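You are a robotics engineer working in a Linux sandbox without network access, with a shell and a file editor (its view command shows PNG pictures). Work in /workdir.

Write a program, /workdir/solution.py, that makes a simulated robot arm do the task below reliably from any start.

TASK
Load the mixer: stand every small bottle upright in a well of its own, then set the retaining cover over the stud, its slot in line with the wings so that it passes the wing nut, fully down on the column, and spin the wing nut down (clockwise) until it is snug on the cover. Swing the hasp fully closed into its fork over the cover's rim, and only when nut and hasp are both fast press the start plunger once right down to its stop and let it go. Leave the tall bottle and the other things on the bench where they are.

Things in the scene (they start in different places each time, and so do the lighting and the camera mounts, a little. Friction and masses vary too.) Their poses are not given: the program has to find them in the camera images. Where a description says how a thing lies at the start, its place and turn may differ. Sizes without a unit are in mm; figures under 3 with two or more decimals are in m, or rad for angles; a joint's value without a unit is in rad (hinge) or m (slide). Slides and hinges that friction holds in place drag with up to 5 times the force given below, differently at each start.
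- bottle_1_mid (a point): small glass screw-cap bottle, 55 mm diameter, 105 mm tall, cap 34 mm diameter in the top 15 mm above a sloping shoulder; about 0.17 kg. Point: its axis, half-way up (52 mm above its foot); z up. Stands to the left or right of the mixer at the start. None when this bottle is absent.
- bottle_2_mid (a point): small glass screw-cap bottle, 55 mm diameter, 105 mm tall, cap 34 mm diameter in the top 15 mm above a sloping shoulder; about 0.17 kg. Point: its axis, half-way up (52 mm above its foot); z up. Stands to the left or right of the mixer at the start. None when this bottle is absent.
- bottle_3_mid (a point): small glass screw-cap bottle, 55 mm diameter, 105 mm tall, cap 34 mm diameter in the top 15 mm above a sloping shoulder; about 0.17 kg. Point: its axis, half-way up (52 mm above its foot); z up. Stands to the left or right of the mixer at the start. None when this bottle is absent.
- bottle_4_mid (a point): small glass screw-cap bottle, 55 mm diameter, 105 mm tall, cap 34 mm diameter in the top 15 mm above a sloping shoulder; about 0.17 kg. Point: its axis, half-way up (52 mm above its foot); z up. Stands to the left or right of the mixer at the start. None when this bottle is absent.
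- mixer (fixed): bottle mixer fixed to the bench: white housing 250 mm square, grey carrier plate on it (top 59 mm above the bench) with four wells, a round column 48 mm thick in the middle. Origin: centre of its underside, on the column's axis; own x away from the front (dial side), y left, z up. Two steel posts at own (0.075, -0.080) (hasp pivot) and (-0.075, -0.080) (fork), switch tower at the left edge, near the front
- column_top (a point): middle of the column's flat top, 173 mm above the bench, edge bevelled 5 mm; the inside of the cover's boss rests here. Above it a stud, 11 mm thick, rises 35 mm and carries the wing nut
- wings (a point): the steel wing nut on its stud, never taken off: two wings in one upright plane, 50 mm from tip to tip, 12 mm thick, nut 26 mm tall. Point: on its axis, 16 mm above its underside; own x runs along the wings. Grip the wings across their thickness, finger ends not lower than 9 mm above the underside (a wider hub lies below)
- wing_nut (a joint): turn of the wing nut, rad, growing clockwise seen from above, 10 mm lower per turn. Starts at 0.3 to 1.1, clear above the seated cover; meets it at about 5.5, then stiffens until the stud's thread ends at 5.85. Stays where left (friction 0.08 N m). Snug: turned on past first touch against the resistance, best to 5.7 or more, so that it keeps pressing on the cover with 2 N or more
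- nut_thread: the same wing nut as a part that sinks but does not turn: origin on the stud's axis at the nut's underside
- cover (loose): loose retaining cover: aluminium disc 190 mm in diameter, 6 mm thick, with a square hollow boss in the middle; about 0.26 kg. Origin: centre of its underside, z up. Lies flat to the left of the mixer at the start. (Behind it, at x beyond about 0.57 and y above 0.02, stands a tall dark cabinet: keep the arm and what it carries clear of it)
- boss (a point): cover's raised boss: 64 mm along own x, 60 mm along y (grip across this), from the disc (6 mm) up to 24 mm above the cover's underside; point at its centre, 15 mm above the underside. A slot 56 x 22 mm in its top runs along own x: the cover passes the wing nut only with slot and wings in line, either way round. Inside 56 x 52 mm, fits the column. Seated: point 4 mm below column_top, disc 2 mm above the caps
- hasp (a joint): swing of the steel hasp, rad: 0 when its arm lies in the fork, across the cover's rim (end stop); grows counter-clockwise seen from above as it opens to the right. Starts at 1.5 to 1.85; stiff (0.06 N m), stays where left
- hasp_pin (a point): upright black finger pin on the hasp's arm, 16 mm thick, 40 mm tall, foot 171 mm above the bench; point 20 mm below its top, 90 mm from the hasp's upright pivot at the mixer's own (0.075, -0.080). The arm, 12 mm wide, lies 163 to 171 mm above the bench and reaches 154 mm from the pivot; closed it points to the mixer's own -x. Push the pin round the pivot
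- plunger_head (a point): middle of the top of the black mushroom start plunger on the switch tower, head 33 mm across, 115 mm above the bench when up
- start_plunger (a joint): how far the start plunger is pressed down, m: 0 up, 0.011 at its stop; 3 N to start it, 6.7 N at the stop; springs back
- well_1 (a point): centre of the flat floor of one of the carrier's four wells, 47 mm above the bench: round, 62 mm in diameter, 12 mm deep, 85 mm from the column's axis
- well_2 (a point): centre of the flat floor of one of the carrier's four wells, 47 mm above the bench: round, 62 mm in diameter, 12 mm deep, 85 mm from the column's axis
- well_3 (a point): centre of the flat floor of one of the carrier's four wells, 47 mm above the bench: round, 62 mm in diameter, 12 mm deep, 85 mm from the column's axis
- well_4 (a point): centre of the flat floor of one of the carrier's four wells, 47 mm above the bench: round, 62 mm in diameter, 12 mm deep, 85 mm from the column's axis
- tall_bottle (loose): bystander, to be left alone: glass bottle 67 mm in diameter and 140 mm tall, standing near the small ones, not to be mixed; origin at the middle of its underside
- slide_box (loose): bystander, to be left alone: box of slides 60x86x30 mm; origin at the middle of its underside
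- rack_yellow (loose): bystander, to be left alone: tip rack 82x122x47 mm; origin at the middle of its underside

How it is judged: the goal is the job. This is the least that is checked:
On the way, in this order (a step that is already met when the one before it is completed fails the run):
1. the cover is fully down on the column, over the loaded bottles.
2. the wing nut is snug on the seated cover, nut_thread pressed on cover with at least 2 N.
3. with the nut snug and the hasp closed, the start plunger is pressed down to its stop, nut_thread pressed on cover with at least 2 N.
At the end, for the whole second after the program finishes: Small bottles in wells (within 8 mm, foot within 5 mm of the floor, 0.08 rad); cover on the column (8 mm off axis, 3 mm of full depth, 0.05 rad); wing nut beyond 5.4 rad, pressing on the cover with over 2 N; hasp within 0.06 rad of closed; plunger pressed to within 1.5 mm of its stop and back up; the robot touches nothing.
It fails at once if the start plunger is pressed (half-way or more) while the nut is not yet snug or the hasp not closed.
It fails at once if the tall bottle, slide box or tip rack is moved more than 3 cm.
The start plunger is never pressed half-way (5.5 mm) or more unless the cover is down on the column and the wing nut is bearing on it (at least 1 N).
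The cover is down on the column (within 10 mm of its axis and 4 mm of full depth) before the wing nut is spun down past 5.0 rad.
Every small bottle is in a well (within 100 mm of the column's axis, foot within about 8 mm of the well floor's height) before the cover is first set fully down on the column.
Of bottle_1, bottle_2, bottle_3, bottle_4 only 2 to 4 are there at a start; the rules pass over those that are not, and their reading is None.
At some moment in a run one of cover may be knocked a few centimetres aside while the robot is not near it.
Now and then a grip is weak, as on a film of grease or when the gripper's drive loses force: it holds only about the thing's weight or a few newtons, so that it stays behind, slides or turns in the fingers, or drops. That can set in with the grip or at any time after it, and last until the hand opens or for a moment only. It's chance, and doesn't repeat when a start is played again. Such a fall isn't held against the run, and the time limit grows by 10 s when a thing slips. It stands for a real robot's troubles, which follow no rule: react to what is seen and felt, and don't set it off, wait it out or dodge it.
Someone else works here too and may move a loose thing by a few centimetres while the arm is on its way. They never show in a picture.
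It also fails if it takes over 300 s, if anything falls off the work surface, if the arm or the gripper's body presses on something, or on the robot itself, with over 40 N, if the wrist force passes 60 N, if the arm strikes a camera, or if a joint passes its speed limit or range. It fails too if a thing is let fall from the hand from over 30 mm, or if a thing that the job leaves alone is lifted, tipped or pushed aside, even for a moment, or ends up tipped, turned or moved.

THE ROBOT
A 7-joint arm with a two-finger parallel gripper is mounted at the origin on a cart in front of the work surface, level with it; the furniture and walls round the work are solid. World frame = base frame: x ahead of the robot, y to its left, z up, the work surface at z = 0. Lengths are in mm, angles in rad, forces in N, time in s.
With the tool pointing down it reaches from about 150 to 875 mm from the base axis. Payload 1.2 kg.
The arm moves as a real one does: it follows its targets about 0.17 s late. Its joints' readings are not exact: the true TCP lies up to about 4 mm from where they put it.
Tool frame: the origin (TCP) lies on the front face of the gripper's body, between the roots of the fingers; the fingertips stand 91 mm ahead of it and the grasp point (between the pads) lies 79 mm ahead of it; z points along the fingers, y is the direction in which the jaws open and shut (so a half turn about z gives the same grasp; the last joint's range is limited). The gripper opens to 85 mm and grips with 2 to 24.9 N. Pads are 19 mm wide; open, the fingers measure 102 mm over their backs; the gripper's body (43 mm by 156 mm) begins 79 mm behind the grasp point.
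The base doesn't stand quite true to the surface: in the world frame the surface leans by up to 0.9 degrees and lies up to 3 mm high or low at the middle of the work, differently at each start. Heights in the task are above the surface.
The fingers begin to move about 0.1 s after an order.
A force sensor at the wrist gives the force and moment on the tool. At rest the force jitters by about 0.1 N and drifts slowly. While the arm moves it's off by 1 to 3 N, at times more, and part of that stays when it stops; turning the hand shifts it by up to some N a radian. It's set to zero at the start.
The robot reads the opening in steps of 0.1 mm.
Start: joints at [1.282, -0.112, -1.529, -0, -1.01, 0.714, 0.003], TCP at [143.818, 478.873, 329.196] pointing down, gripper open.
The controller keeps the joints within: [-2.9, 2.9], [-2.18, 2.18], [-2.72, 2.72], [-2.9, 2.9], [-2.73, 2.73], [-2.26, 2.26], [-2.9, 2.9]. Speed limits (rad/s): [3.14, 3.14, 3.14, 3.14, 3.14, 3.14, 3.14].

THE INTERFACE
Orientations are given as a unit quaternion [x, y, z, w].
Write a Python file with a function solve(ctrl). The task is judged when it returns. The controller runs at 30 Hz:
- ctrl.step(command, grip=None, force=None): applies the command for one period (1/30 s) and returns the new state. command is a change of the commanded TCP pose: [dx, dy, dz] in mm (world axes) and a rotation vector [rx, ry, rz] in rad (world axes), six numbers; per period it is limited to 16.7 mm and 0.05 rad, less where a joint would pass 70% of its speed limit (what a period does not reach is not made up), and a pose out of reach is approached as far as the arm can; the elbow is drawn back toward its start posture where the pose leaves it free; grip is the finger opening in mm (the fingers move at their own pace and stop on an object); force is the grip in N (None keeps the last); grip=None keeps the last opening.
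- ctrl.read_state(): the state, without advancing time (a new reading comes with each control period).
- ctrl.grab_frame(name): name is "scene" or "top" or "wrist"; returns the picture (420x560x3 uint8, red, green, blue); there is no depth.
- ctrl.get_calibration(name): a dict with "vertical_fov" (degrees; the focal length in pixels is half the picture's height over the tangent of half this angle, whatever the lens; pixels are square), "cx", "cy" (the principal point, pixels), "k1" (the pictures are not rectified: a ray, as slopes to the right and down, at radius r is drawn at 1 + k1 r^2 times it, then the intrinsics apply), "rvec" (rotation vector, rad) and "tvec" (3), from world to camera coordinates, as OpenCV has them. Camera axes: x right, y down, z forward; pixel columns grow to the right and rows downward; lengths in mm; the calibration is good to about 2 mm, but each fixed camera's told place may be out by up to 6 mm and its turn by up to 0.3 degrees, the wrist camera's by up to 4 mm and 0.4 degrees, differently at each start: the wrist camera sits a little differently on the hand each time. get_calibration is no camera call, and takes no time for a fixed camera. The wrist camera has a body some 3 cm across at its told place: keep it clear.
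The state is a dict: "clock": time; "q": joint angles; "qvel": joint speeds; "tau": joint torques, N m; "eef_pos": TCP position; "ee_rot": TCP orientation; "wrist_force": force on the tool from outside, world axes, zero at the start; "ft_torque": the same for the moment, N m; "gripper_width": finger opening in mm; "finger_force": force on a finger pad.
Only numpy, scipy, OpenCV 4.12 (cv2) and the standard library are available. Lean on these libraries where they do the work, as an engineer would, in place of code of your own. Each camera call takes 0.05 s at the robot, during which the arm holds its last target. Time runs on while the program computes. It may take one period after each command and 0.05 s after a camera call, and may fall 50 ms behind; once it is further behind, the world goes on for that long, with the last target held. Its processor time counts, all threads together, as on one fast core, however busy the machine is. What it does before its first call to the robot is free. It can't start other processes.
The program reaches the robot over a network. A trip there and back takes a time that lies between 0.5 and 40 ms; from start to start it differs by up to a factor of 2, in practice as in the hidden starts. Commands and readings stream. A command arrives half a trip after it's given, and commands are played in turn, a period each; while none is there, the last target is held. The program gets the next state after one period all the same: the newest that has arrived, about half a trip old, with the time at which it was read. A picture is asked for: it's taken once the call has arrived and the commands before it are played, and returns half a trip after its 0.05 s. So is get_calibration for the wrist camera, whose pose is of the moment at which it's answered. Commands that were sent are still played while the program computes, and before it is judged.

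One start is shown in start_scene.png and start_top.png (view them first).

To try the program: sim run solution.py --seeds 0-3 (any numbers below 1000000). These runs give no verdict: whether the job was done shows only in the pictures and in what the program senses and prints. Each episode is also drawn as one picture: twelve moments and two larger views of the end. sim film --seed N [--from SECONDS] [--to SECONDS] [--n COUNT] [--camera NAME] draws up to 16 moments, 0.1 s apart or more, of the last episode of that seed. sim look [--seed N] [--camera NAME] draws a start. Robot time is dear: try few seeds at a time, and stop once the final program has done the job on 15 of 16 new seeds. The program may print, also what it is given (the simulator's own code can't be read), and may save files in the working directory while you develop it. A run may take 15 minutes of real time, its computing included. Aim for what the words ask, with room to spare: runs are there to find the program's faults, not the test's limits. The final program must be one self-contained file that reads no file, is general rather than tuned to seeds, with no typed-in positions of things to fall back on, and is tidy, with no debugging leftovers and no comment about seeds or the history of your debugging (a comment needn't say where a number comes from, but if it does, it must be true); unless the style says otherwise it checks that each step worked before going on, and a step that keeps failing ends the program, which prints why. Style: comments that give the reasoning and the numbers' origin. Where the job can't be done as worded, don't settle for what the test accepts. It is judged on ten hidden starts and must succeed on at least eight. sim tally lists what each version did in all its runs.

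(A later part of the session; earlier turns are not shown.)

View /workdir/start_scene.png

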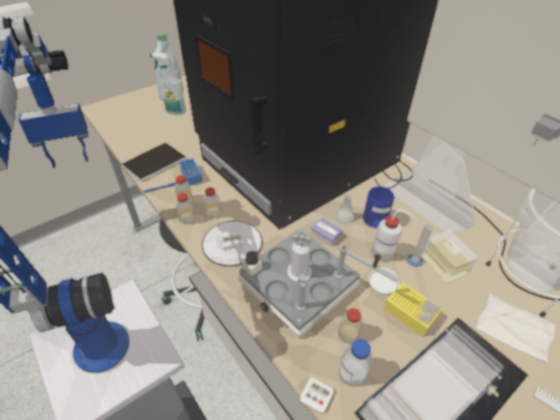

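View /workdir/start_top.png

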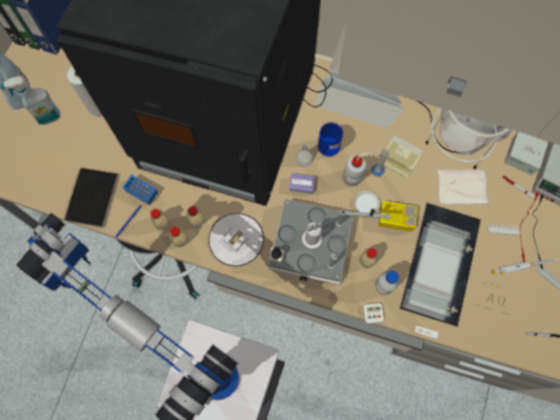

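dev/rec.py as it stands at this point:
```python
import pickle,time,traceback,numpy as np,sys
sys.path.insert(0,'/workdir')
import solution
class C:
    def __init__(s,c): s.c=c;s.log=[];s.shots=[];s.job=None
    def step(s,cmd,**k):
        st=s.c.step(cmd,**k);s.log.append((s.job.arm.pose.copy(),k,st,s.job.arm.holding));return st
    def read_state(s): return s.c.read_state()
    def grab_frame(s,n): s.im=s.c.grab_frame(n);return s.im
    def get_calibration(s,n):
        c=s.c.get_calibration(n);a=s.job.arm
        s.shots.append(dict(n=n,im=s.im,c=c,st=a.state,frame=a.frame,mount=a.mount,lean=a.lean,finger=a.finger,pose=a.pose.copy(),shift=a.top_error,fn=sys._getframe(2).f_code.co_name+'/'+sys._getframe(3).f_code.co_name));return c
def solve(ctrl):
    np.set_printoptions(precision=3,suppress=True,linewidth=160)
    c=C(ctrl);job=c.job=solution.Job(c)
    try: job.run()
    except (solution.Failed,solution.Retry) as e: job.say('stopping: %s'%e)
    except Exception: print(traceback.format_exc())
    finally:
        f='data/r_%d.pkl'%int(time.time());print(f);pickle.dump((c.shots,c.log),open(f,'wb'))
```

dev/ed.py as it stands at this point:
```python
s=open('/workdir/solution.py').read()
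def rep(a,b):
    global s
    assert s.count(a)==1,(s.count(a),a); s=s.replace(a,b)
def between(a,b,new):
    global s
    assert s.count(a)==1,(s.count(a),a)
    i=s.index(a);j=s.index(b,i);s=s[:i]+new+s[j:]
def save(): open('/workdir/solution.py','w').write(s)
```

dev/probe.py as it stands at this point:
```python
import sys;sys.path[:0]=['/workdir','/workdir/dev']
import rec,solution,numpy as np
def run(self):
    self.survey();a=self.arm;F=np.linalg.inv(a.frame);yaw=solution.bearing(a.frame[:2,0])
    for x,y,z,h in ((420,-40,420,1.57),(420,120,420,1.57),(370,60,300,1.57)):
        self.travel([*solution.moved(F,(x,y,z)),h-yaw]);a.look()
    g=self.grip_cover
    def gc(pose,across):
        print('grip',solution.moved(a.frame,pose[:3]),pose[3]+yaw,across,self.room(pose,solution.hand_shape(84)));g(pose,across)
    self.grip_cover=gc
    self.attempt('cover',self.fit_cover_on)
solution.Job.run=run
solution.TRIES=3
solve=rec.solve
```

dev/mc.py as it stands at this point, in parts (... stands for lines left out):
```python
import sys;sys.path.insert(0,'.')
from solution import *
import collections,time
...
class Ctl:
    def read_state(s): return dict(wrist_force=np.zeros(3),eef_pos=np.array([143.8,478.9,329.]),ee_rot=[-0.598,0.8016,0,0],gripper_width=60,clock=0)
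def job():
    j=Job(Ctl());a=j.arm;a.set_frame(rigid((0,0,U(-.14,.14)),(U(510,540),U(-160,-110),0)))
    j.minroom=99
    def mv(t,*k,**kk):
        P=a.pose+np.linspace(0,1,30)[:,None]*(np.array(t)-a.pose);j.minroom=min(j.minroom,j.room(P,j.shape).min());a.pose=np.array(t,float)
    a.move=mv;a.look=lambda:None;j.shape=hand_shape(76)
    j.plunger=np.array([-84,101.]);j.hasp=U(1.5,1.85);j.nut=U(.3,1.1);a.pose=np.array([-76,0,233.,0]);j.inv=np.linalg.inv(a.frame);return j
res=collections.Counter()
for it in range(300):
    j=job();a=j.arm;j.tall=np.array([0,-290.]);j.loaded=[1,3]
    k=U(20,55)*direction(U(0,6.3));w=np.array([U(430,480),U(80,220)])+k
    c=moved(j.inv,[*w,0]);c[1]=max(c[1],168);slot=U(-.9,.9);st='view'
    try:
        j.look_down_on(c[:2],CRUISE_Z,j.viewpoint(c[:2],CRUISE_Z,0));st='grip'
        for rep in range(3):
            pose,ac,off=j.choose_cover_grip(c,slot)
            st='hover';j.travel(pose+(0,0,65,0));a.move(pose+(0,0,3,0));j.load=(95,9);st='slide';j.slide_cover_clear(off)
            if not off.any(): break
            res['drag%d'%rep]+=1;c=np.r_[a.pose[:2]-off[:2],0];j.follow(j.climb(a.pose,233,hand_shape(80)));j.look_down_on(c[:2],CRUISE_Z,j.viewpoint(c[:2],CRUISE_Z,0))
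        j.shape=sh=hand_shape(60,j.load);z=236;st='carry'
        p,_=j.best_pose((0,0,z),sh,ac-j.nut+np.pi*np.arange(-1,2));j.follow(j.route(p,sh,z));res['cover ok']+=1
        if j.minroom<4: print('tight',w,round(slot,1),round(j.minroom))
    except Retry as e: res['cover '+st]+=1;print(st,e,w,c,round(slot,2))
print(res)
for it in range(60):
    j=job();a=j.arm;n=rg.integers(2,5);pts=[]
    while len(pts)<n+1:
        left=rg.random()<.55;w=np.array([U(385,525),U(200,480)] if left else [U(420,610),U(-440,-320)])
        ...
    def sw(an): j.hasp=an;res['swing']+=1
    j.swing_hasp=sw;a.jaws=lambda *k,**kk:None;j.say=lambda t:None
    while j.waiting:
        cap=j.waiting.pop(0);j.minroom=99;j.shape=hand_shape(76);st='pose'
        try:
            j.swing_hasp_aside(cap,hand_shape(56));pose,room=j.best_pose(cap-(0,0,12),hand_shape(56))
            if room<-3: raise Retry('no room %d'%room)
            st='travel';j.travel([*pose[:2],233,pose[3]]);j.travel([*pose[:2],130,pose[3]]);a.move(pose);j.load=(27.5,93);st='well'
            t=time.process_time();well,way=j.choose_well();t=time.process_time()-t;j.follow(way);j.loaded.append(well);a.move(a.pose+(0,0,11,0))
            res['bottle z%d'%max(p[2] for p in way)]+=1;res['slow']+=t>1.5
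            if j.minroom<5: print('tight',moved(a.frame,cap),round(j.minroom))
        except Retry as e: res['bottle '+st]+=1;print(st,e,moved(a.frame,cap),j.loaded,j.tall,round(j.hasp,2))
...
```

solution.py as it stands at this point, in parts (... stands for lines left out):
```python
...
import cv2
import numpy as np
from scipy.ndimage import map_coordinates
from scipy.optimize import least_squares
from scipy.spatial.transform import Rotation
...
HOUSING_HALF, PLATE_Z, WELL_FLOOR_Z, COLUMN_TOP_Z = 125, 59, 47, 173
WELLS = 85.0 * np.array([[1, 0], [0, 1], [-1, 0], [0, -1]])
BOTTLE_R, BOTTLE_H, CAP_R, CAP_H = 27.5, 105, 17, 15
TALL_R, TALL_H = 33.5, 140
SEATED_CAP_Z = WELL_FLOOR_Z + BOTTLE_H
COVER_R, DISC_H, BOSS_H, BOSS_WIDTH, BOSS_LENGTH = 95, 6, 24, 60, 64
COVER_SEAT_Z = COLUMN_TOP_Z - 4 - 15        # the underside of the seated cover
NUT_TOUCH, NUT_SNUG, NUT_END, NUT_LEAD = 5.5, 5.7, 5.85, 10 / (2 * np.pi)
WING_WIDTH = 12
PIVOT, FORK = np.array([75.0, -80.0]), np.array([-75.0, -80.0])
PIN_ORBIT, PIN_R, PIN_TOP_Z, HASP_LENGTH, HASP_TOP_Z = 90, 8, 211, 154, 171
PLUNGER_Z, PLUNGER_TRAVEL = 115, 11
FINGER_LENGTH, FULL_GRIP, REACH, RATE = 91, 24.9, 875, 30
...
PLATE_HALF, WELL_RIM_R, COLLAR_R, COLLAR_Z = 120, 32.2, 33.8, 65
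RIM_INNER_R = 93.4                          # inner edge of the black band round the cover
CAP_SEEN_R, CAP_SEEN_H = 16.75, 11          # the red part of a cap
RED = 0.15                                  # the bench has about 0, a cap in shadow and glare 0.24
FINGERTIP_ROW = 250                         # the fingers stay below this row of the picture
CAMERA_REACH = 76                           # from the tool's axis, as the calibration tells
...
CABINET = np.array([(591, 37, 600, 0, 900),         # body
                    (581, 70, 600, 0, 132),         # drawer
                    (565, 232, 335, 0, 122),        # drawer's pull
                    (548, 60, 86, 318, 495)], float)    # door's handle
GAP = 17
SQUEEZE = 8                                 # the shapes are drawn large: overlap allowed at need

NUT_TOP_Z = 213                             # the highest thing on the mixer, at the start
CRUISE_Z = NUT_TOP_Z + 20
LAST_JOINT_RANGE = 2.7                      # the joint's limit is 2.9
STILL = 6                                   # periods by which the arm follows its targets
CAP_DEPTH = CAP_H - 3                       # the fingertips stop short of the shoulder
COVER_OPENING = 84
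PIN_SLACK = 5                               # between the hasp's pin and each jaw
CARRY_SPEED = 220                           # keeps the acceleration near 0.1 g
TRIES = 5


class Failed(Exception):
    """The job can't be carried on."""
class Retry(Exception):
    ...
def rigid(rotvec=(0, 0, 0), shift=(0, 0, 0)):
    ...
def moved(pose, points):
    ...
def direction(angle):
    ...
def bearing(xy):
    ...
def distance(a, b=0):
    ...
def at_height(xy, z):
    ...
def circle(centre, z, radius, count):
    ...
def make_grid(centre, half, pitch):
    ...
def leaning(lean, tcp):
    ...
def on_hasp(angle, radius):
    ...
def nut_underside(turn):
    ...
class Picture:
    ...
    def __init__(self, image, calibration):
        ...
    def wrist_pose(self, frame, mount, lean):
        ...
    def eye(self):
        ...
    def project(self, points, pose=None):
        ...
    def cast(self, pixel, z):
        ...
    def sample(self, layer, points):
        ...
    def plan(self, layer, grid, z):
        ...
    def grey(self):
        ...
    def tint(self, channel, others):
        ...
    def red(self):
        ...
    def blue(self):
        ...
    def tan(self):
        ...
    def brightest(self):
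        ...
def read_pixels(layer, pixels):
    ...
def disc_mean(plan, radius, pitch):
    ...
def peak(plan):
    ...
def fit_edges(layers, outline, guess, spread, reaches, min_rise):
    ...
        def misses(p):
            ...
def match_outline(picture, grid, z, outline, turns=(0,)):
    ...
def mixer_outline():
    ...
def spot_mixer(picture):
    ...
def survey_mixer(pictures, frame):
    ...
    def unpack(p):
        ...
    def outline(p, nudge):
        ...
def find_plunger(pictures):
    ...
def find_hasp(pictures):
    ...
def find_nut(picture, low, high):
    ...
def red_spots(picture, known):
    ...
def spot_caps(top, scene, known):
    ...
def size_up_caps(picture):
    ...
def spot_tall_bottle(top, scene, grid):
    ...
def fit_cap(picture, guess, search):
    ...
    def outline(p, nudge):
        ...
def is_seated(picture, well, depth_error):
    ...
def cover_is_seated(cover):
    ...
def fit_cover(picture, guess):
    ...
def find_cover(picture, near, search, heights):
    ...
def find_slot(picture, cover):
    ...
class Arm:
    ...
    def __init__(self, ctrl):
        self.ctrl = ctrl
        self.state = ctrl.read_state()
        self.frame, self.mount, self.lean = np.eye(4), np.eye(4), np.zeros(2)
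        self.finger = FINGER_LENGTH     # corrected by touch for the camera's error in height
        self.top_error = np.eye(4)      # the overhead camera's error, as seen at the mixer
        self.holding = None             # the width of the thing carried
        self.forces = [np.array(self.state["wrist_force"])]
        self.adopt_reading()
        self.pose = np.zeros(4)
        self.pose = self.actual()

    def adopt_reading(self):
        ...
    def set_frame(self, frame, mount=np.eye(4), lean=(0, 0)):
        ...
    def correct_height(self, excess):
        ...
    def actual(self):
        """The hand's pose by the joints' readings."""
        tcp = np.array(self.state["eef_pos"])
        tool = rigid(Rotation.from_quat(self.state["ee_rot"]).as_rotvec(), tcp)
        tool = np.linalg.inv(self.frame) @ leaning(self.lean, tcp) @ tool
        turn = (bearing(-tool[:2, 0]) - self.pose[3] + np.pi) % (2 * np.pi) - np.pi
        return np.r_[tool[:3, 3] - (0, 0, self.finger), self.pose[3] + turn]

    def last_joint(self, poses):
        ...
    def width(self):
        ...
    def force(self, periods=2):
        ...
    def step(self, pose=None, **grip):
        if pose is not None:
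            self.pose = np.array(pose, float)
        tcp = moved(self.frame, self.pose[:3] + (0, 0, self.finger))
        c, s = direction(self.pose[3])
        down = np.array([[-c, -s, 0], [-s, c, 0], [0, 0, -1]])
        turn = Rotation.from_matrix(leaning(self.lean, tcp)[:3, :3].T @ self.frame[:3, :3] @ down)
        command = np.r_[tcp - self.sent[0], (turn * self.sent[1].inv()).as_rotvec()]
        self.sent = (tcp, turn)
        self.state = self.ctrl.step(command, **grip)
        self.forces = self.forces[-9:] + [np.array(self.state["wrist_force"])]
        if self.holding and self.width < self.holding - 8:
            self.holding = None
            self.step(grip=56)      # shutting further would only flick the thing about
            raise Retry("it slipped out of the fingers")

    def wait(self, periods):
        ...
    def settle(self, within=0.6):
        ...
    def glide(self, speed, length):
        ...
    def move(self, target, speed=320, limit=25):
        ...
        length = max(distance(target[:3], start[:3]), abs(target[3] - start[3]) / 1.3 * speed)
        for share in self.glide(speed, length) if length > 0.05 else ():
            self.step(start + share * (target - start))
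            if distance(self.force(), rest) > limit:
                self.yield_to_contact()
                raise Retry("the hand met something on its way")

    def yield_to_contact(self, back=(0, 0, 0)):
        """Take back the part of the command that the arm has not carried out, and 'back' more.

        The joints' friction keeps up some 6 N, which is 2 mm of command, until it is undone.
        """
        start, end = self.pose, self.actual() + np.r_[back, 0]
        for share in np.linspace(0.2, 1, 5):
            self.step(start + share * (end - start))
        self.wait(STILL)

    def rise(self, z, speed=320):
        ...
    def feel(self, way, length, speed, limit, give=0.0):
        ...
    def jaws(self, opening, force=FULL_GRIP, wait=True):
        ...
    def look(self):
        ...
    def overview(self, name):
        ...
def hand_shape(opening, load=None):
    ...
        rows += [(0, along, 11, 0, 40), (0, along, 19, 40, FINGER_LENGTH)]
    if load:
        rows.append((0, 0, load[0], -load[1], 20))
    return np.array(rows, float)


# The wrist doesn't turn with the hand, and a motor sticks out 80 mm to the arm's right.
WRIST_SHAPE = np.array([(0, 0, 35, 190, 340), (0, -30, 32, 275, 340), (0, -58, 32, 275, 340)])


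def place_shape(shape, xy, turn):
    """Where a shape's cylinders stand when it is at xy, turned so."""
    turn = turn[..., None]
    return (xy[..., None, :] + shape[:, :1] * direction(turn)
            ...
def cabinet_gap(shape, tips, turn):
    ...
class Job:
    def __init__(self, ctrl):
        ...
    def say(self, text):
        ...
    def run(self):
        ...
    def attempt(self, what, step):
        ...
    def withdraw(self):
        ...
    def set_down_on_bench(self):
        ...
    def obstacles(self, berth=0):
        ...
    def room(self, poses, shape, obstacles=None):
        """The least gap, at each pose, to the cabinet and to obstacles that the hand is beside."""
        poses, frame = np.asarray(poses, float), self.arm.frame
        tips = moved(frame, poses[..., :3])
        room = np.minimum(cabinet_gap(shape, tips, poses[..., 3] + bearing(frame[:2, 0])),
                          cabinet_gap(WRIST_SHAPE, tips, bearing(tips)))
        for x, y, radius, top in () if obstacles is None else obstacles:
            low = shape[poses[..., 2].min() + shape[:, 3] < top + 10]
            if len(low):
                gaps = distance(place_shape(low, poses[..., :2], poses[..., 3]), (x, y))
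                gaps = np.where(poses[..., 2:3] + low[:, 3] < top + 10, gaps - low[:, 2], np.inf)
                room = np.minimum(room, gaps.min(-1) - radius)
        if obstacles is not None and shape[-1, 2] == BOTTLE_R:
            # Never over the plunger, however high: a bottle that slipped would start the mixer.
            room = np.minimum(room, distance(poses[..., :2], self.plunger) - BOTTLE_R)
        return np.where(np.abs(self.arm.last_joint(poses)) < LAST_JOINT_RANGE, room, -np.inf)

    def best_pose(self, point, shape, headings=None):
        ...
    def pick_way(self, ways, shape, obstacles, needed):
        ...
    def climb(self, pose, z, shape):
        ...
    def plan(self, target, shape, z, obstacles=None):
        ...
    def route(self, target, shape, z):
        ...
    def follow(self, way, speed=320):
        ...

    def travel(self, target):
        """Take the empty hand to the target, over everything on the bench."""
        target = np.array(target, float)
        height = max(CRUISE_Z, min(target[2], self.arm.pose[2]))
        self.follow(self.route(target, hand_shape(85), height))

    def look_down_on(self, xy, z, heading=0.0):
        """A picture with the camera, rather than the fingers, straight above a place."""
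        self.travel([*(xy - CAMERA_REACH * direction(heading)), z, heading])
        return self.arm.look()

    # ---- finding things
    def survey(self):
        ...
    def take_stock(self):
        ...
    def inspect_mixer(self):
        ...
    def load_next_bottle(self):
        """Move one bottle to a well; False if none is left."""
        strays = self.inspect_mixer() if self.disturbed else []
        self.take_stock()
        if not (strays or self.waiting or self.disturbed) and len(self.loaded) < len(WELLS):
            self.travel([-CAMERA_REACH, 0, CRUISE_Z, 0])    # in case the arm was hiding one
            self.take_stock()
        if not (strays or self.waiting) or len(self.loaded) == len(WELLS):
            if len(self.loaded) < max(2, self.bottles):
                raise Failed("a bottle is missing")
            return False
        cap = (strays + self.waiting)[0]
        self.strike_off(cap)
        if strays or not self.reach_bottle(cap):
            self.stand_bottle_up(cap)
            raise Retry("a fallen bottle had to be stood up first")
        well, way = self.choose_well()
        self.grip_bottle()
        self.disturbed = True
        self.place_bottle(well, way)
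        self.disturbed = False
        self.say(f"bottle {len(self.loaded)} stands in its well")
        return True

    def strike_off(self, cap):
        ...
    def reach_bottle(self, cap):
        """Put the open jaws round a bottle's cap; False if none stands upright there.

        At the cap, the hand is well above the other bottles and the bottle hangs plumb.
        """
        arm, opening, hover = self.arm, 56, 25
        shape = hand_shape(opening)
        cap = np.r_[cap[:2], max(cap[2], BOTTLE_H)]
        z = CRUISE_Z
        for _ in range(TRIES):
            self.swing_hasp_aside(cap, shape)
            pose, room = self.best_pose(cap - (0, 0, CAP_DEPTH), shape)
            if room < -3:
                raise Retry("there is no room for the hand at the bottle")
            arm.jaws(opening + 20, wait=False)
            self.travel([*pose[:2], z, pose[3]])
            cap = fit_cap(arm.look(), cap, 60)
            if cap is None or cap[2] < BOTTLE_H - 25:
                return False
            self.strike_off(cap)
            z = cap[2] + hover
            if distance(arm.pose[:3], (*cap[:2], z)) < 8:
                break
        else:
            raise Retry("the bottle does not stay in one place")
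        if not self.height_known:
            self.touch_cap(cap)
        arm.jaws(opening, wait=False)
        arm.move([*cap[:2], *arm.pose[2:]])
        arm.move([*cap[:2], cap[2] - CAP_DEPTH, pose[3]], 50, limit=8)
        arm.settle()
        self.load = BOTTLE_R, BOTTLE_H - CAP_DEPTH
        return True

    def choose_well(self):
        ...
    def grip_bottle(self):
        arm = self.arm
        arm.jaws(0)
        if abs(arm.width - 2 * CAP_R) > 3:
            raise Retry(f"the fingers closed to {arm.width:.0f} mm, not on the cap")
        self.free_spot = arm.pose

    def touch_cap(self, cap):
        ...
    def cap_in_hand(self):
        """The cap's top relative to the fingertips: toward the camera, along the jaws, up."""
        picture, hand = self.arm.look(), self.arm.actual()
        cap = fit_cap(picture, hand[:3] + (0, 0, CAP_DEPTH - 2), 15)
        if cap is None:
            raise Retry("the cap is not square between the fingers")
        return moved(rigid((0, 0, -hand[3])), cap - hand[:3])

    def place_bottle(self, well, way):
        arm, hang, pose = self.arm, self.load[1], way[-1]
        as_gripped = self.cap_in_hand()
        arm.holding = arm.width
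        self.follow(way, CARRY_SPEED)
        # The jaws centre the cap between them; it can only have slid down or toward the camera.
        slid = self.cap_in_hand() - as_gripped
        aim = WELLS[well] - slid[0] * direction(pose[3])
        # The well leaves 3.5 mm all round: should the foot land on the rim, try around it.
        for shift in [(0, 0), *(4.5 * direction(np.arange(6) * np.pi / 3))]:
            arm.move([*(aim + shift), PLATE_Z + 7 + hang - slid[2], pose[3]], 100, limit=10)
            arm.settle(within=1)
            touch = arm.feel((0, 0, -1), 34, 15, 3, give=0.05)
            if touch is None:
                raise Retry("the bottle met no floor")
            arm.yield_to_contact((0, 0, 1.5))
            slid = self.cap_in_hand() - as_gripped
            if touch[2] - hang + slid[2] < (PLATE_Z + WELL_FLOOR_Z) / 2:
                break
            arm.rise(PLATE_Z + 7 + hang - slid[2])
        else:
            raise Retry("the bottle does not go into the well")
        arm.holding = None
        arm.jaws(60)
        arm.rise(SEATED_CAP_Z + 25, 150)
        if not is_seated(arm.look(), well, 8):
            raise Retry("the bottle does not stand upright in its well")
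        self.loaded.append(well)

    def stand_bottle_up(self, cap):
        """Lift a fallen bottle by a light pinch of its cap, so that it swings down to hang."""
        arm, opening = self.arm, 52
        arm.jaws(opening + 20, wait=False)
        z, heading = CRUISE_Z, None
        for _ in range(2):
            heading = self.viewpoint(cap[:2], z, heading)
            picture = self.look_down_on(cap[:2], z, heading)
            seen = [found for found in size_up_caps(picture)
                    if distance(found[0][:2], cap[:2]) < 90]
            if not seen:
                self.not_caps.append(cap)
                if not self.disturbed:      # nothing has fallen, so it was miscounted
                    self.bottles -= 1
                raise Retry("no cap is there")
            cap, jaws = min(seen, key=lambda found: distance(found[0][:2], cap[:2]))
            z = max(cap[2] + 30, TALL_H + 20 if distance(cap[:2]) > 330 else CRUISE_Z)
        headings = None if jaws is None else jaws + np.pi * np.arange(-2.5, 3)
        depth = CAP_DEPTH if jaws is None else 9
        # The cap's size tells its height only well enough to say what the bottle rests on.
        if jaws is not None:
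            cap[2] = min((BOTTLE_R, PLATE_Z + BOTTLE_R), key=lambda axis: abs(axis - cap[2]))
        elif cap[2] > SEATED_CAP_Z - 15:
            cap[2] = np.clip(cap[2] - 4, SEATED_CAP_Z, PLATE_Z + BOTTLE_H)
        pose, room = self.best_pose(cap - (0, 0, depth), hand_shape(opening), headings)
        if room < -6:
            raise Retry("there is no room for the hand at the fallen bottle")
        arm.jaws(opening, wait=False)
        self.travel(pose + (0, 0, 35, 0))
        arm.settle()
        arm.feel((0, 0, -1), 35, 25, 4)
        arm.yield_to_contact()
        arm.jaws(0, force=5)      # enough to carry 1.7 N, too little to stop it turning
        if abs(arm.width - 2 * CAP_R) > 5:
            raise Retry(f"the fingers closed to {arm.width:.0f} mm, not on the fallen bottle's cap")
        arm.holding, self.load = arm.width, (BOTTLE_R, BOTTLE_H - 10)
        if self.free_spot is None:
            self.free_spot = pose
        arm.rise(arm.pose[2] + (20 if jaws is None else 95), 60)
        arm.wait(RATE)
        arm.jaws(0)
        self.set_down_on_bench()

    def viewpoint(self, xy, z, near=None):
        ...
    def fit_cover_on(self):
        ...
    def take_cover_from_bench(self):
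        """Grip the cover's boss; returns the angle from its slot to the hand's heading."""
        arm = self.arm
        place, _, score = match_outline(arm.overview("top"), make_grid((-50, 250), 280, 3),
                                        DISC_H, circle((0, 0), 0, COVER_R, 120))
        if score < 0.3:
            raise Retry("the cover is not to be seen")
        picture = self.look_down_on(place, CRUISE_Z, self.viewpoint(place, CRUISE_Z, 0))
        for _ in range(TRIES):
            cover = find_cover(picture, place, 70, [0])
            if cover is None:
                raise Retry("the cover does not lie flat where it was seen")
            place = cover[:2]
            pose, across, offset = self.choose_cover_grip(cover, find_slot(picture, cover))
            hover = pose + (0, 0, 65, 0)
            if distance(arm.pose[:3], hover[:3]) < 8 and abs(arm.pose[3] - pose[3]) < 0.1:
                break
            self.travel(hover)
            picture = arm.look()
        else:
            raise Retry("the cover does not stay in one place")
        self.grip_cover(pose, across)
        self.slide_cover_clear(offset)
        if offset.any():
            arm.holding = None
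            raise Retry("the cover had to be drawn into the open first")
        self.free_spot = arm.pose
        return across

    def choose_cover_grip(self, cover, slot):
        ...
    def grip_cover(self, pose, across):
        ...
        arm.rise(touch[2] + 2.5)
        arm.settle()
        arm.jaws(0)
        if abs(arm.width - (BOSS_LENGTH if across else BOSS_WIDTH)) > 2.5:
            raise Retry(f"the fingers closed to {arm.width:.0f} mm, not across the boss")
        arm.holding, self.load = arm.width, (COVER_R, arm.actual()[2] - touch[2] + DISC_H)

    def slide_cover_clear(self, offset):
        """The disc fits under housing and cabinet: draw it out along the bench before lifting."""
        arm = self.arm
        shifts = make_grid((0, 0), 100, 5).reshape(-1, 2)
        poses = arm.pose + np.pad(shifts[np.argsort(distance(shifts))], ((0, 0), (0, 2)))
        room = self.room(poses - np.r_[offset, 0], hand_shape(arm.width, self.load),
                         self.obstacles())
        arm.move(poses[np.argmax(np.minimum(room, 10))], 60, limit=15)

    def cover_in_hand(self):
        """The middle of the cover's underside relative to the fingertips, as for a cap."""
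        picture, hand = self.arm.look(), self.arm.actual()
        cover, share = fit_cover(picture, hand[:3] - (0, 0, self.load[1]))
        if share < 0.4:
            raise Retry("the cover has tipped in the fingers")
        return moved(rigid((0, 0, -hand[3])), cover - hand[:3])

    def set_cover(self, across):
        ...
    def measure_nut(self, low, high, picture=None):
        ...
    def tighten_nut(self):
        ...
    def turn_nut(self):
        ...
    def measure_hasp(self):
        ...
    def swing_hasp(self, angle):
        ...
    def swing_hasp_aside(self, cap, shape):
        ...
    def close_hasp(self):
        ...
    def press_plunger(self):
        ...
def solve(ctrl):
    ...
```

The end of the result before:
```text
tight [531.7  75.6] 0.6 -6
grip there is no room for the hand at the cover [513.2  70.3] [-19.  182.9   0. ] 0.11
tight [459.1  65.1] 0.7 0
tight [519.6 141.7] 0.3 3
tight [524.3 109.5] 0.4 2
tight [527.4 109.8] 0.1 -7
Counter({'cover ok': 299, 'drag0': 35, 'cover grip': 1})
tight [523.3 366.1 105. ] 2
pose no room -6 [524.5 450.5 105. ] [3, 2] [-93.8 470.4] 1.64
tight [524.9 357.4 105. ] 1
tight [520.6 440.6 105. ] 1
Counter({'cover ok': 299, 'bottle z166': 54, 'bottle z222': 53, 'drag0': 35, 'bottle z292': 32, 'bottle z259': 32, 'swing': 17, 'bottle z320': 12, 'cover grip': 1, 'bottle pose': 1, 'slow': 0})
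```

```bash
cd /workdir && sed -i 's/(0, -30, 32, 275, 340), (0, -58, 32, 275, 340)/(0, -27, 32, 275, 340), (0, -54, 32, 275, 340)/' solution.py && awk 'length>100{print FNR": "length}' solution.py && cat > dev/probe.py <<'EOF'
import sys;sys.path[:0]=['/workdir','/workdir/dev']
import rec,solution,numpy as np
def run(self):
    self.survey();a=self.arm;yaw=solution.bearing(a.frame[:2,0]);a.wait(120)
    g=self.grip_cover
    def gc(pose,across):
        print('grip',solution.moved(a.frame,pose[:3]),pose[3]+yaw,across,self.room(pose,solution.hand_shape(84)));g(pose,across)
    self.grip_cover=gc
    self.attempt('cover',self.fit_cover_on)
solution.Job.run=run
solution.TRIES=3
solve=rec.solve
EOF
sim run solution.py --seeds 100
```

```text
seed 100: ran (153.85 s, 1.66 s of it while the program computed)
  peaks (forces smoothed over 0.04 s; joint_speed as a share of its limit): {'wrist_N': 14.91, 'joint_speed': 0.56}; upsets: ['cover knocked at 20.6 s']
  printed:
      16.8 s  2 bottles, mixer at [ 530. -139.], hasp 1.71
      27.9 s  the hasp is swung to 0.90, clear of a bottle
      47.2 s  bottle 1 stands in its well
      66.4 s  bottle 2 stands in its well
      83.2 s  fitting the cover: the cover had to be drawn into the open first
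     115.6 s  the cover is down on the column
     133.4 s  the nut is at 5.83
     145.5 s  the hasp is at -0.02 by feel and -0.00 by sight
     152.5 s  the mixer is started
seed 100 drawn, picture: /workdir/pics/film_25_100.png
1 run
```

View /workdir/pics/film_25_100.png

```bash
cd /workdir && sim run solution.py --seeds 103-106
```

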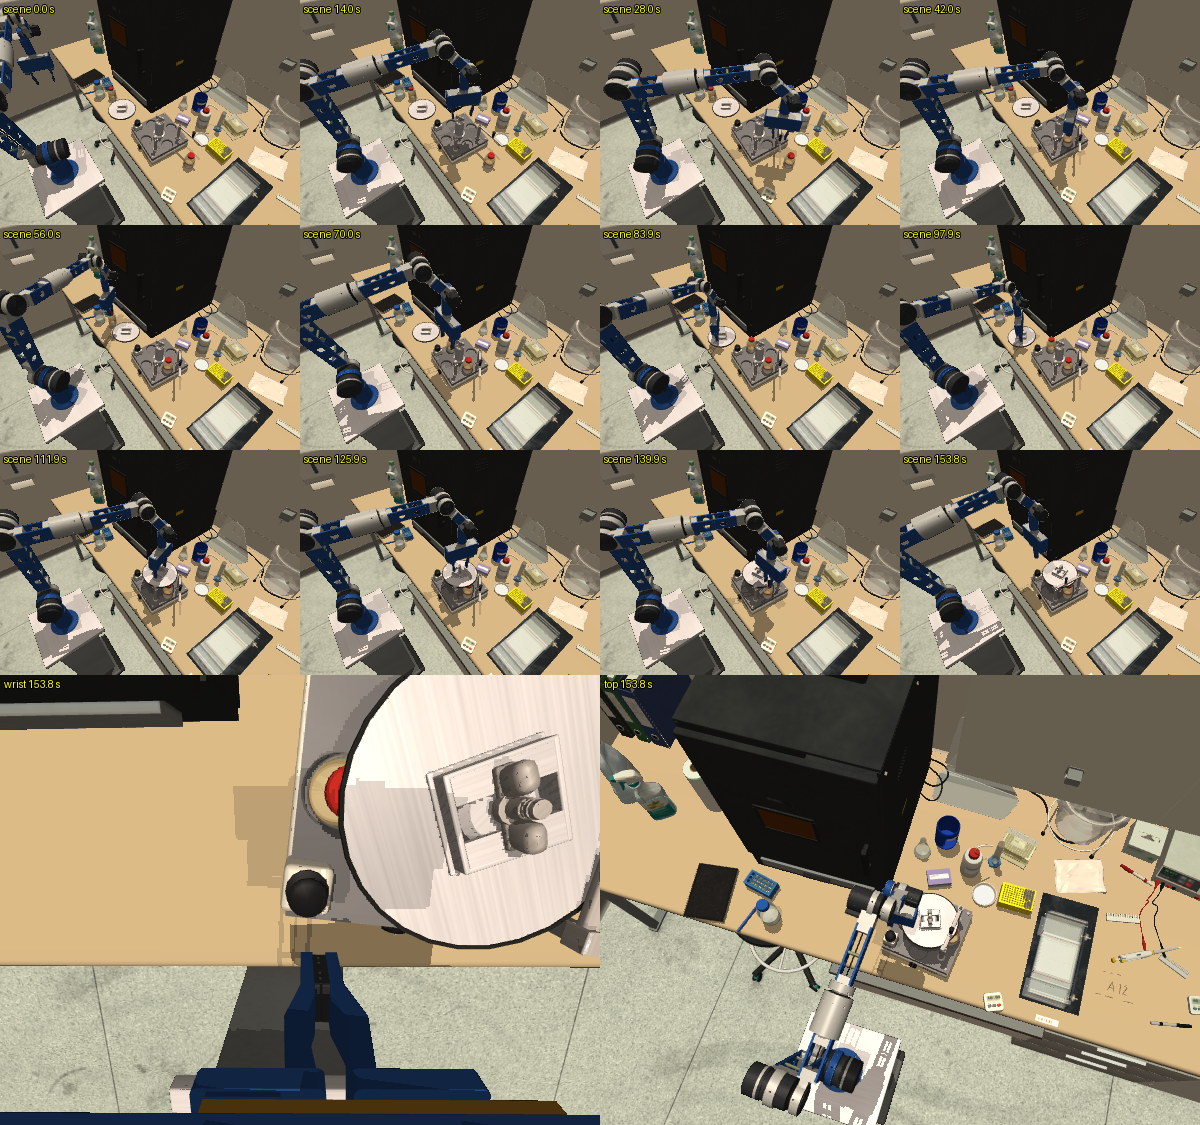

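```text
seed 103: ran (134.8 s, 1.37 s of it while the program computed)
  peaks (forces smoothed over 0.04 s; joint_speed as a share of its limit): {'wrist_N': 15.14, 'joint_speed': 0.48}; upsets: ['cover knocked at 37.7 s', 'bottle_3 was moved 18 mm at 48.4 s']
  printed:
      17.0 s  2 bottles, mixer at [ 518. -150.], hasp 1.53
      26.1 s  the hasp is swung to 1.80, clear of a bottle
      45.1 s  bottle 1 stands in its well
      65.2 s  bottle 2 stands in its well
      94.1 s  the cover is down on the column
     111.5 s  the nut is at 5.86
     126.3 s  the hasp is at -0.03 by feel and 0.01 by sight
     133.5 s  the mixer is started
seed 104: ran (128.62 s, 1.31 s of it while the program computed)
  peaks (forces smoothed over 0.04 s; joint_speed as a share of its limit): {'wrist_N': 14.83, 'joint_speed': 0.48}; upsets: ['cover knocked at 31.8 s']
  printed:
      16.6 s  2 bottles, mixer at [ 530. -136.], hasp 1.77
      34.4 s  bottle 1 stands in its well
      54.2 s  bottle 2 stands in its well
      83.1 s  the cover is down on the column
     105.4 s  the nut is at 5.85
     120.3 s  the hasp is at -0.02 by feel and 0.00 by sight
     127.3 s  the mixer is started
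seed 105: ran (47.93 s, 1.43 s of it while the program computed)
  peaks (forces smoothed over 0.04 s; joint_speed as a share of its limit): {'wrist_N': 5.62, 'joint_speed': 0.45}; upsets: ['bottle_1 was moved 29 mm at 42.6 s']
  printed:
      16.7 s  3 bottles, mixer at [ 526. -127.], hasp 1.57
      35.7 s  bottle 1 stands in its well
      43.5 s  loading a bottle: there is no room for the hand at the bottle
      44.8 s  loading a bottle: there is no room for the hand at the bottle
      45.2 s  loading a bottle: there is no room for the hand at the bottle
      45.7 s  loading a bottle: there is no room for the hand at the bottle
      46.2 s  loading a bottle: there is no room for the hand at the bottle
      46.6 s  stopping: loading a bottle failed 5 times; last: there is no room for the hand at the bottle
seed 106: ran (144.47 s, 1.43 s of it while the program computed)
  peaks (forces smoothed over 0.04 s; joint_speed as a share of its limit): {'wrist_N': 14.59, 'joint_speed': 0.48}; upsets: ['cover knocked at 55.9 s']
  printed:
      16.9 s  3 bottles, mixer at [ 532. -156.], hasp 1.56
      36.4 s  bottle 1 stands in its well
      53.0 s  bottle 2 stands in its well
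      71.2 s  bottle 3 stands in its well
     103.2 s  the cover is down on the column
     122.0 s  the nut is at 5.85
     136.2 s  the hasp is at -0.02 by feel and 0.00 by sight
     143.2 s  the mixer is started
seed 103 drawn, picture: /workdir/pics/film_29_103.png
seed 104 drawn, picture: /workdir/pics/film_29_104.png
seed 105 drawn, picture: /workdir/pics/film_29_105.png
seed 106 drawn, picture: /workdir/pics/film_29_106.png
4 run
```

View /workdir/pics/film_29_105.png

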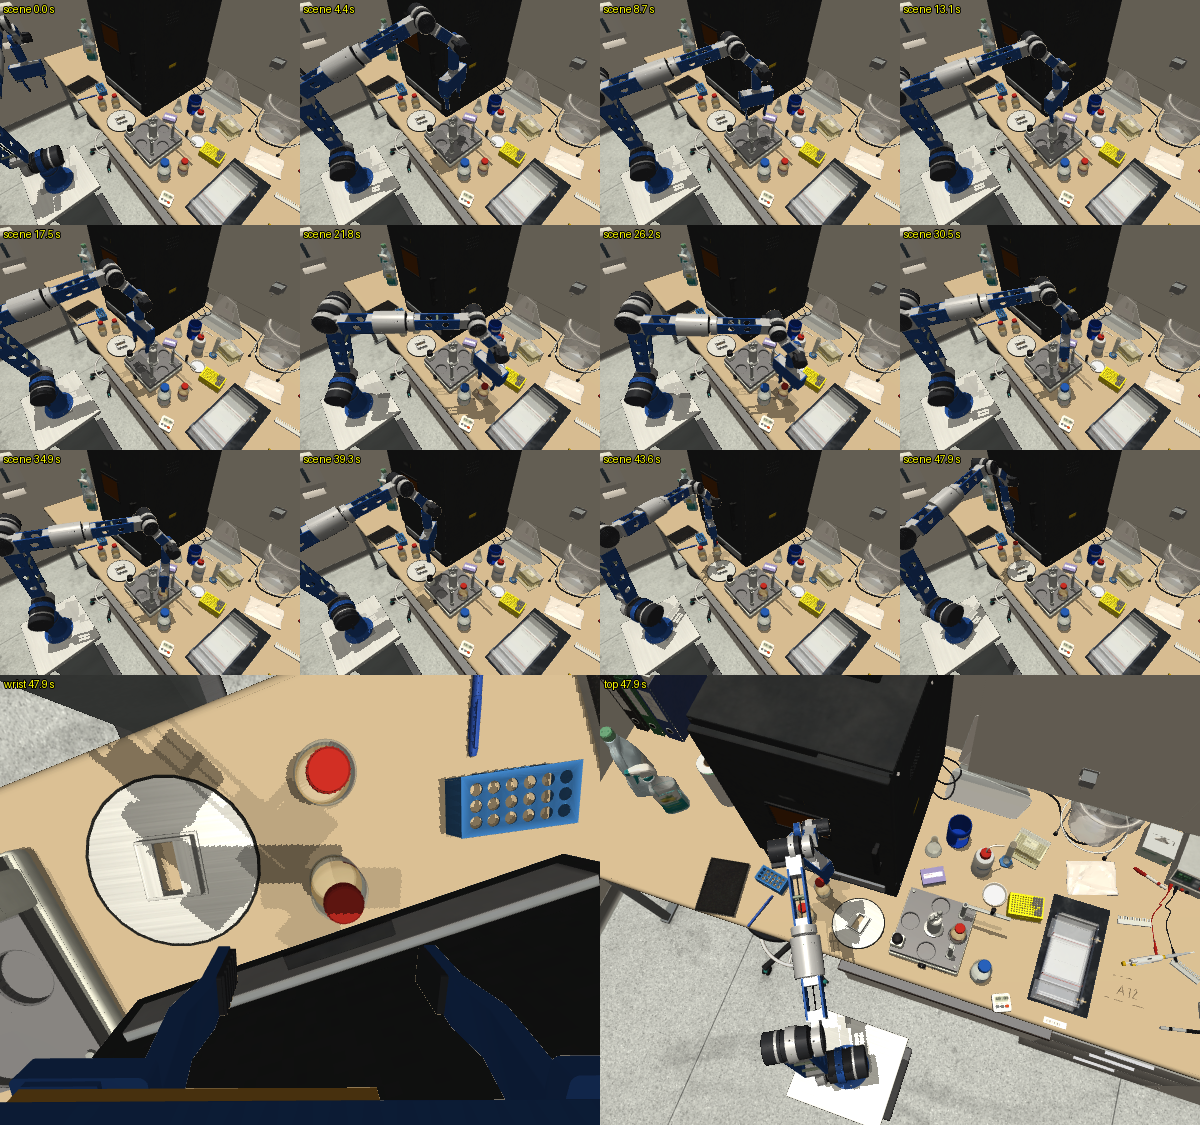

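```bash
cd /workdir/dev && python3 - <<'EOF'
import ed
ed.rep("""        self.holding = None             # the width of the thing carried
""","""        self.tilt = 0.0                 # about the jaws' axis, the wrist toward the camera's side
        self.holding = None             # the width of the thing carried
""")
ed.rep("""        return np.r_[tool[:3, 3] - (0, 0, self.finger), self.pose[3] + turn]
""","""        return np.r_[tool[:3, 3] + self.finger * self.tool_axes()[:, 2], self.pose[3] + turn]

    def tool_axes(self):
        c, s = direction(self.pose[3])
        return np.array([[-c, -s, 0], [-s, c, 0], [0, 0, -1]]) @ rigid((0, self.tilt, 0))[:3, :3]
""")
ed.between("        tcp = moved(self.frame, self.pose[:3] + (0, 0, self.finger))","        command = ","""        axes = self.tool_axes()
        tcp = moved(self.frame, self.pose[:3] - self.finger * axes[:, 2])
        turn = Rotation.from_matrix(leaning(self.lean, tcp)[:3, :3].T @ self.frame[:3, :3] @ axes)
""")
ed.rep("""    def yield_to_contact(self""","""    def tilt_to(self, tilt):
        start = self.tilt
        for share in self.glide(0.3, abs(tilt - start)):
            self.tilt = start + share * (tilt - start)
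            self.step()
        self.tilt = tilt

    def yield_to_contact(self""")
ed.between("        poses, frame = np.asarray(poses, float), self.arm.frame","        for x, y, radius, top in () if","""        poses, frame, tilt = np.asarray(poses, float), self.arm.frame, self.arm.tilt
        tips, heading = moved(frame, poses[..., :3]), poses[..., 3] + bearing(frame[:2, 0])
        # A tilt shifts each part toward the camera's side, by as much as it stands high.
        shape = shape + np.outer(tilt * np.maximum(shape[:, 3], 0), (1, 0, 0, 0, 0))
        wrist = tips + at_height(tilt * WRIST_SHAPE[-1, 3] * direction(heading), 0)
        room = np.minimum(cabinet_gap(shape, tips, heading),
                          cabinet_gap(WRIST_SHAPE, wrist, bearing(wrist)))
""")
ed.rep("""    def look_down_on(self""",'''    def tilt_hand(self, tilt):
        """Change the empty hand's tilt, in the open over the mixer's front."""
        if tilt != self.arm.tilt:
            self.travel([-CAMERA_REACH, 0, CRUISE_Z, np.clip(self.arm.pose[3], -1.9, 1.9)])
            self.arm.tilt_to(tilt)

    def slide_clear(self, offset=(0, 0, 0)):
        """Draw the thing gripped ('offset' from its centre) to where nothing overhangs it."""
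        arm = self.arm
        shifts = make_grid((0, 0), 100, 5).reshape(-1, 2)
        poses = arm.pose + np.pad(shifts[np.argsort(distance(shifts))], ((0, 0), (0, 2)))
        room = self.room(poses - np.r_[offset, 0], hand_shape(arm.width, self.load),
                         self.obstacles())
        arm.move(poses[np.argmax(np.minimum(room, 10))], 60, limit=15)

    def look_down_on(self''')
ed.between("    def slide_cover_clear(self, offset):","    def cover_in_hand","")
ed.rep("        self.slide_cover_clear(offset)\n","        self.slide_clear(offset)        # the disc fits under the housing and under the cabinet\n")
ed.rep('''False if none is left."""
''','''False if none is left."""
        self.tilt_hand(0)
''')
ed.rep("""        well, way = self.choose_well()
        self.grip_bottle()
        self.disturbed = True
        self.place_bottle(well, way)
""","""        self.grip_bottle()
        self.disturbed = True
        self.place_bottle()
""")
ed.rep("""            pose, room = self.best_pose(cap - (0, 0, CAP_DEPTH), shape)
            if room < -3:""","""            pose, room = self.best_pose(cap - (0, 0, CAP_DEPTH), shape)
            if self.room(pose, shape) < 10:
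                self.tilt_hand(CABINET_TILT)
                pose, room = self.best_pose(cap - (0, 0, CAP_DEPTH), shape)
            if room < -3:""")
ed.rep("""    def place_bottle(self, well, way):
        arm, hang, pose = self.arm, self.load[1], way[-1]
        as_gripped = self.cap_in_hand()
        arm.holding = arm.width
""","""    def place_bottle(self):
        arm, hang = self.arm, self.load[1]
        as_gripped = self.cap_in_hand()
        arm.holding = arm.width
        if self.room(arm.pose, hand_shape(arm.width, self.load)) < 8:
            arm.rise(arm.pose[2] + 5, 50)       # a dragged foot would twist it in the fingers
            self.slide_clear()
        self.free_spot = arm.pose
        well, way = self.choose_well()
        pose = way[-1]
""")
ed.rep("""not on the cap")
        self.free_spot = arm.pose
""","""not on the cap")
""")
ed.rep("""        arm, opening = self.arm, 52
""","""        arm, opening = self.arm, 52
        self.tilt_hand(0)
""")
ed.rep("COVER_OPENING = 84\n","CABINET_TILT = 0.16                         # takes the wrist 44 mm back; a bottle still hangs plumb\nCOVER_OPENING = 84\n")
ed.save()
s=open('mc.py').read()
s=s.replace("slide_cover_clear","slide_clear").replace("U(385,525)","U(385,552)").replace("range(300)","range(int(sys.argv[2]))").replace("range(60)","range(120)")
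s=s.replace("            j.swing_hasp_aside(cap,hand_shape(56));pose,room=j.best_pose(cap-(0,0,12),hand_shape(56))\n","""            a.tilt_to=lambda t:setattr(a,'tilt',t);j.tilt_hand(0)
            j.swing_hasp_aside(cap,hand_shape(56));pose,room=j.best_pose(cap-(0,0,12),hand_shape(56))
            if j.room(pose,hand_shape(56))<10: j.tilt_hand(CABINET_TILT);res['tilt']+=1;pose,room=j.best_pose(cap-(0,0,12),hand_shape(56))
""")
s=s.replace("st='well'\n","st='well'\n            if j.room(a.pose,hand_shape(34,j.load))<8: a.pose=a.pose+(0,0,5,0);j.slide_clear();res['slid']+=1\n")
open('mc.py','w').write(s)
EOF
cd /workdir; awk 'length>100{print FNR": "length}' solution.py; python3 dev/mc.py 2 20
```

```text
carry the cabinet is in the way [501.7  97.3] [-44. 207.   0.] -0.8
Counter({'cover ok': 19, 'drag0': 3, 'cover carry': 1})
pose no room -3 [547.5 296.7 105. ] [3] [ 56.8 505.6] 1.62
well there is no clear way to a well [544.1 417.4 105. ] [2, 3, 1] [  -3.6 -231.4] 1.61
tight [552. 286. 105.] 1
tight [546.6 201.4 105. ] 2
tight [551.1 299.3 105. ] 1
well there is no clear way to a well [537.8 467.1 105. ] [3, 2, 1] [ -35.7 -214.3] 1.7
Counter({'bottle z166': 102, 'bottle z222': 98, 'bottle z259': 58, 'bottle z292': 49, 'tilt': 46, 'bottle z320': 27, 'swing': 23, 'slid': 20, 'cover ok': 19, 'drag0': 3, 'bottle well': 2, 'cover carry': 1, 'slow': 1, 'bottle pose': 1})
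```

```bash
cd /workdir && python3 - <<'EOF'
s=open('dev/mc.py').read()
s=s.replace("print(st,e,w,c,round(slot,2))","print(st,e,w,c,round(slot,2),'pose',a.pose,moved(a.frame,a.pose[:3]),j.room(a.pose,j.shape,j.obstacles()),j.room(np.r_[a.pose[:2],236,a.pose[3]],j.shape),'tgt',p,j.room(p,j.shape))")
s=s.replace("j.loaded,j.tall,round(j.hasp,2))","""j.loaded,j.tall,round(j.hasp,2),a.pose,a.tilt);dbg(j)""")
s=s.replace("res=coll","""def dbg(j):
    if j.load is None or j.load[0]>50: return
    sh=hand_shape(34,j.load)
    for w in set(range(4))-set(j.loaded):
        p,r=j.best_pose(np.r_[WELLS[w],140],hand_shape(60));p[2]=166
        for z in (166,222,259,292,320):
            way,sp=j.plan(p,sh,z,j.obstacles(25));print('  ',w,p,round(r),z,round(sp),np.array(way).tolist() if 0 else [x.round(1).tolist() for x in way],j.room(np.array(way),sh,j.obstacles(25)))
res=coll""")
open('dev/mc2.py','w').write(s)
EOF
python3 dev/mc2.py 2 20
```

```text
carry the cabinet is in the way [501.7  97.3] [-44. 207.   0.] -0.8 pose [-49.  212.    9.   -2.4] [497.4 102.9   9. ] -11.37780148538775 -12.325176106937286 tgt [  0.    0.  236.   -1.9] 72.01363126711954
Counter({'cover ok': 19, 'drag0': 3, 'cover carry': 1})
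pose no room -3 [547.5 296.7 105. ] [3] [ 56.8 505.6] 1.62 [-76.    0.  233.   -0.8] 0.16
   0 [ 85.    0.  166.    0.4] 26 166 -70 [[-76.0, 0.0, 166.0, -0.8], [85.0, 0.0, 166.0, 0.4], [85.0, 0.0, 166.0, 0.4]] [11.4 30.5 30.5]
   0 [ 85.    0.  166.    0.4] 26 222 -6 [[-76.0, 0.0, 222.0, -0.8], [-30.0, 150.0, 222.0, -0.3], [85.0, 0.0, 222.0, 0.4], [85.0, 0.0, 166.0, 0.4]] [21.5 26.3 30.5 30.5]
   0 [ 85.    0.  166.    0.4] 26 259 -6 [[-76.0, 0.0, 259.0, -0.8], [-30.0, 150.0, 259.0, -0.3], [85.0, 0.0, 259.0, 0.4], [85.0, 0.0, 166.0, 0.4]] [21.5 26.3 30.5 30.5]
   0 [ 85.    0.  166.    0.4] 26 292 -3 [[-76.0, 0.0, 292.0, -0.8], [0.0, -150.0, 292.0, -0.2], [85.0, 0.0, 292.0, 0.4], [85.0, 0.0, 166.0, 0.4]] [21.5 46.7 30.5 30.5]
   0 [ 85.    0.  166.    0.4] 26 320 58 [[-76.0, 0.0, 320.0, -0.8], [85.0, 0.0, 320.0, 0.4], [85.0, 0.0, 166.0, 0.4]] [73.8 78.2 30.5]
   1 [  0.   85.  166.   -1.2] 27 166 -15 [[-76.0, 0.0, 166.0, -0.8], [0.0, 85.0, 166.0, -1.2], [0.0, 85.0, 166.0, -1.2]] [11.4 27.5 27.5]
   1 [  0.   85.  166.   -1.2] 27 222 3 [[-76.0, 0.0, 222.0, -0.8], [-60.0, 60.0, 222.0, -1.0], [0.0, 85.0, 222.0, -1.2], [0.0, 85.0, 166.0, -1.2]] [21.5 20.  30.5 27.5]
   1 [  0.   85.  166.   -1.2] 27 259 3 [[-76.0, 0.0, 259.0, -0.8], [-60.0, 60.0, 259.0, -1.0], [0.0, 85.0, 259.0, -1.2], [0.0, 85.0, 166.0, -1.2]] [21.5 20.  30.5 27.5]
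   1 [  0.   85.  166.   -1.2] 27 292 3 [[-76.0, 0.0, 292.0, -0.8], [-60.0, 60.0, 292.0, -1.0], [0.0, 85.0, 292.0, -1.2], [0.0, 85.0, 166.0, -1.2]] [21.5 20.  30.5 27.5]
   1 [  0.   85.  166.   -1.2] 27 320 30 [[-76.0, 0.0, 320.0, -0.8], [0.0, 85.0, 320.0, -1.2], [0.0, 85.0, 166.0, -1.2]] [73.8 50.  27.5]
   2 [-85.    0.  166.   -2.2] 20 166 -6 [[-76.0, 0.0, 166.0, -0.8], [-85.0, 0.0, 166.0, -2.2], [-85.0, 0.0, 166.0, -2.2]] [11.4 27.9 27.9]
   2 [-85.    0.  166.   -2.2] 20 222 5 [[-76.0, 0.0, 222.0, -0.8], [-85.0, 0.0, 222.0, -2.2], [-85.0, 0.0, 166.0, -2.2]] [21.5 30.5 27.9]
   2 [-85.    0.  166.   -2.2] 20 259 6 [[-76.0, 0.0, 259.0, -0.8], [-85.0, 0.0, 259.0, -2.2], [-85.0, 0.0, 166.0, -2.2]] [21.5 30.5 27.9]
   2 [-85.    0.  166.   -2.2] 20 292 6 [[-76.0, 0.0, 292.0, -0.8], [-85.0, 0.0, 292.0, -2.2], [-85.0, 0.0, 166.0, -2.2]] [21.5 30.5 27.9]
   2 [-85.    0.  166.   -2.2] 20 320 58 [[-76.0, 0.0, 320.0, -0.8], [-85.0, 0.0, 320.0, -2.2], [-85.0, 0.0, 166.0, -2.2]] [73.8 73.5 27.9]
well there is no clear way to a well [544.1 417.4 105. ] [2, 3, 1] [  -3.6 -231.4] 1.61 [ 11.6 550.2  93.    3.1] 0.16
   0 [ 85.    0.  166.    0.8] 25 166 -34 [[11.6, 550.2, 166.0, 3.1], [-60.0, 60.0, 166.0, 1.4], [85.0, 0.0, 166.0, 0.8], [85.0, 0.0, 166.0, 0.8]] [  9.4 -10.   30.5  30.5]
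   0 [ 85.    0.  166.    0.8] 25 222 -27 [[11.6, 550.2, 222.0, 3.1], [-90.0, 90.0, 222.0, 1.5], [85.0, 0.0, 222.0, 0.8], [85.0, 0.0, 166.0, 0.8]] [  9.4 -15.   30.5  30.5]
   0 [ 85.    0.  166.    0.8] 25 259 -20 [[11.6, 550.2, 259.0, 3.1], [-150.0, 180.0, 259.0, 1.8], [85.0, 0.0, 259.0, 0.8], [85.0, 0.0, 166.0, 0.8]] [19.4 75.4 30.5 30.5]
   0 [ 85.    0.  166.    0.8] 25 292 -20 [[11.6, 550.2, 292.0, 3.1], [-150.0, 180.0, 292.0, 1.8], [85.0, 0.0, 292.0, 0.8], [85.0, 0.0, 166.0, 0.8]] [19.4 75.4 30.5 30.5]
   0 [ 85.    0.  166.    0.8] 25 320 -18 [[11.6, 550.2, 320.0, 3.1], [-120.0, 90.0, 320.0, 1.5], [85.0, 0.0, 320.0, 0.8], [85.0, 0.0, 166.0, 0.8]] [19.4 10.1 79.1 30.5]
tight [552. 286. 105.] 1
tight [546.6 201.4 105. ] 2
tight [551.1 299.3 105. ] 1
well there is no clear way to a well [537.8 467.1 105. ] [3, 2, 1] [ -35.7 -214.3] 1.7 [ 65.2 586.2  93.    2.9] 0.16
   0 [ 85.    0.  166.    0.8] 25 166 -39 [[65.2, 586.2, 166.0, 2.9], [-60.0, 60.0, 166.0, 1.3], [85.0, 0.0, 166.0, 0.8], [85.0, 0.0, 166.0, 0.8]] [ 15.7 -10.   30.5  30.5]
   0 [ 85.    0.  166.    0.8] 25 222 -33 [[65.2, 586.2, 222.0, 2.9], [-90.0, 90.0, 222.0, 1.4], [85.0, 0.0, 222.0, 0.8], [85.0, 0.0, 166.0, 0.8]] [ 15.7 -15.   30.5  30.5]
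   0 [ 85.    0.  166.    0.8] 25 259 -16 [[65.2, 586.2, 259.0, 2.9], [-150.0, 240.0, 259.0, 2.9], [85.0, 0.0, 259.0, 0.8], [85.0, 0.0, 166.0, 0.8]] [ 25.7 126.4  30.5  30.5]
   0 [ 85.    0.  166.    0.8] 25 292 -16 [[65.2, 586.2, 292.0, 2.9], [-150.0, 240.0, 292.0, 2.9], [85.0, 0.0, 292.0, 0.8], [85.0, 0.0, 166.0, 0.8]] [ 25.7 126.4  30.5  30.5]
   0 [ 85.    0.  166.    0.8] 25 320 -15 [[65.2, 586.2, 320.0, 2.9], [-60.0, 120.0, 320.0, 1.4], [85.0, 0.0, 320.0, 0.8], [85.0, 0.0, 166.0, 0.8]] [25.7  3.1 57.8 30.5]
Counter({'bottle z166': 102, 'bottle z222': 98, 'bottle z259': 58, 'bottle z292': 49, 'tilt': 46, 'bottle z320': 27, 'swing': 23, 'slid': 20, 'cover ok': 19, 'drag0': 3, 'bottle well': 2, 'cover carry': 1, 'bottle pose': 1, 'slow': 0})
```

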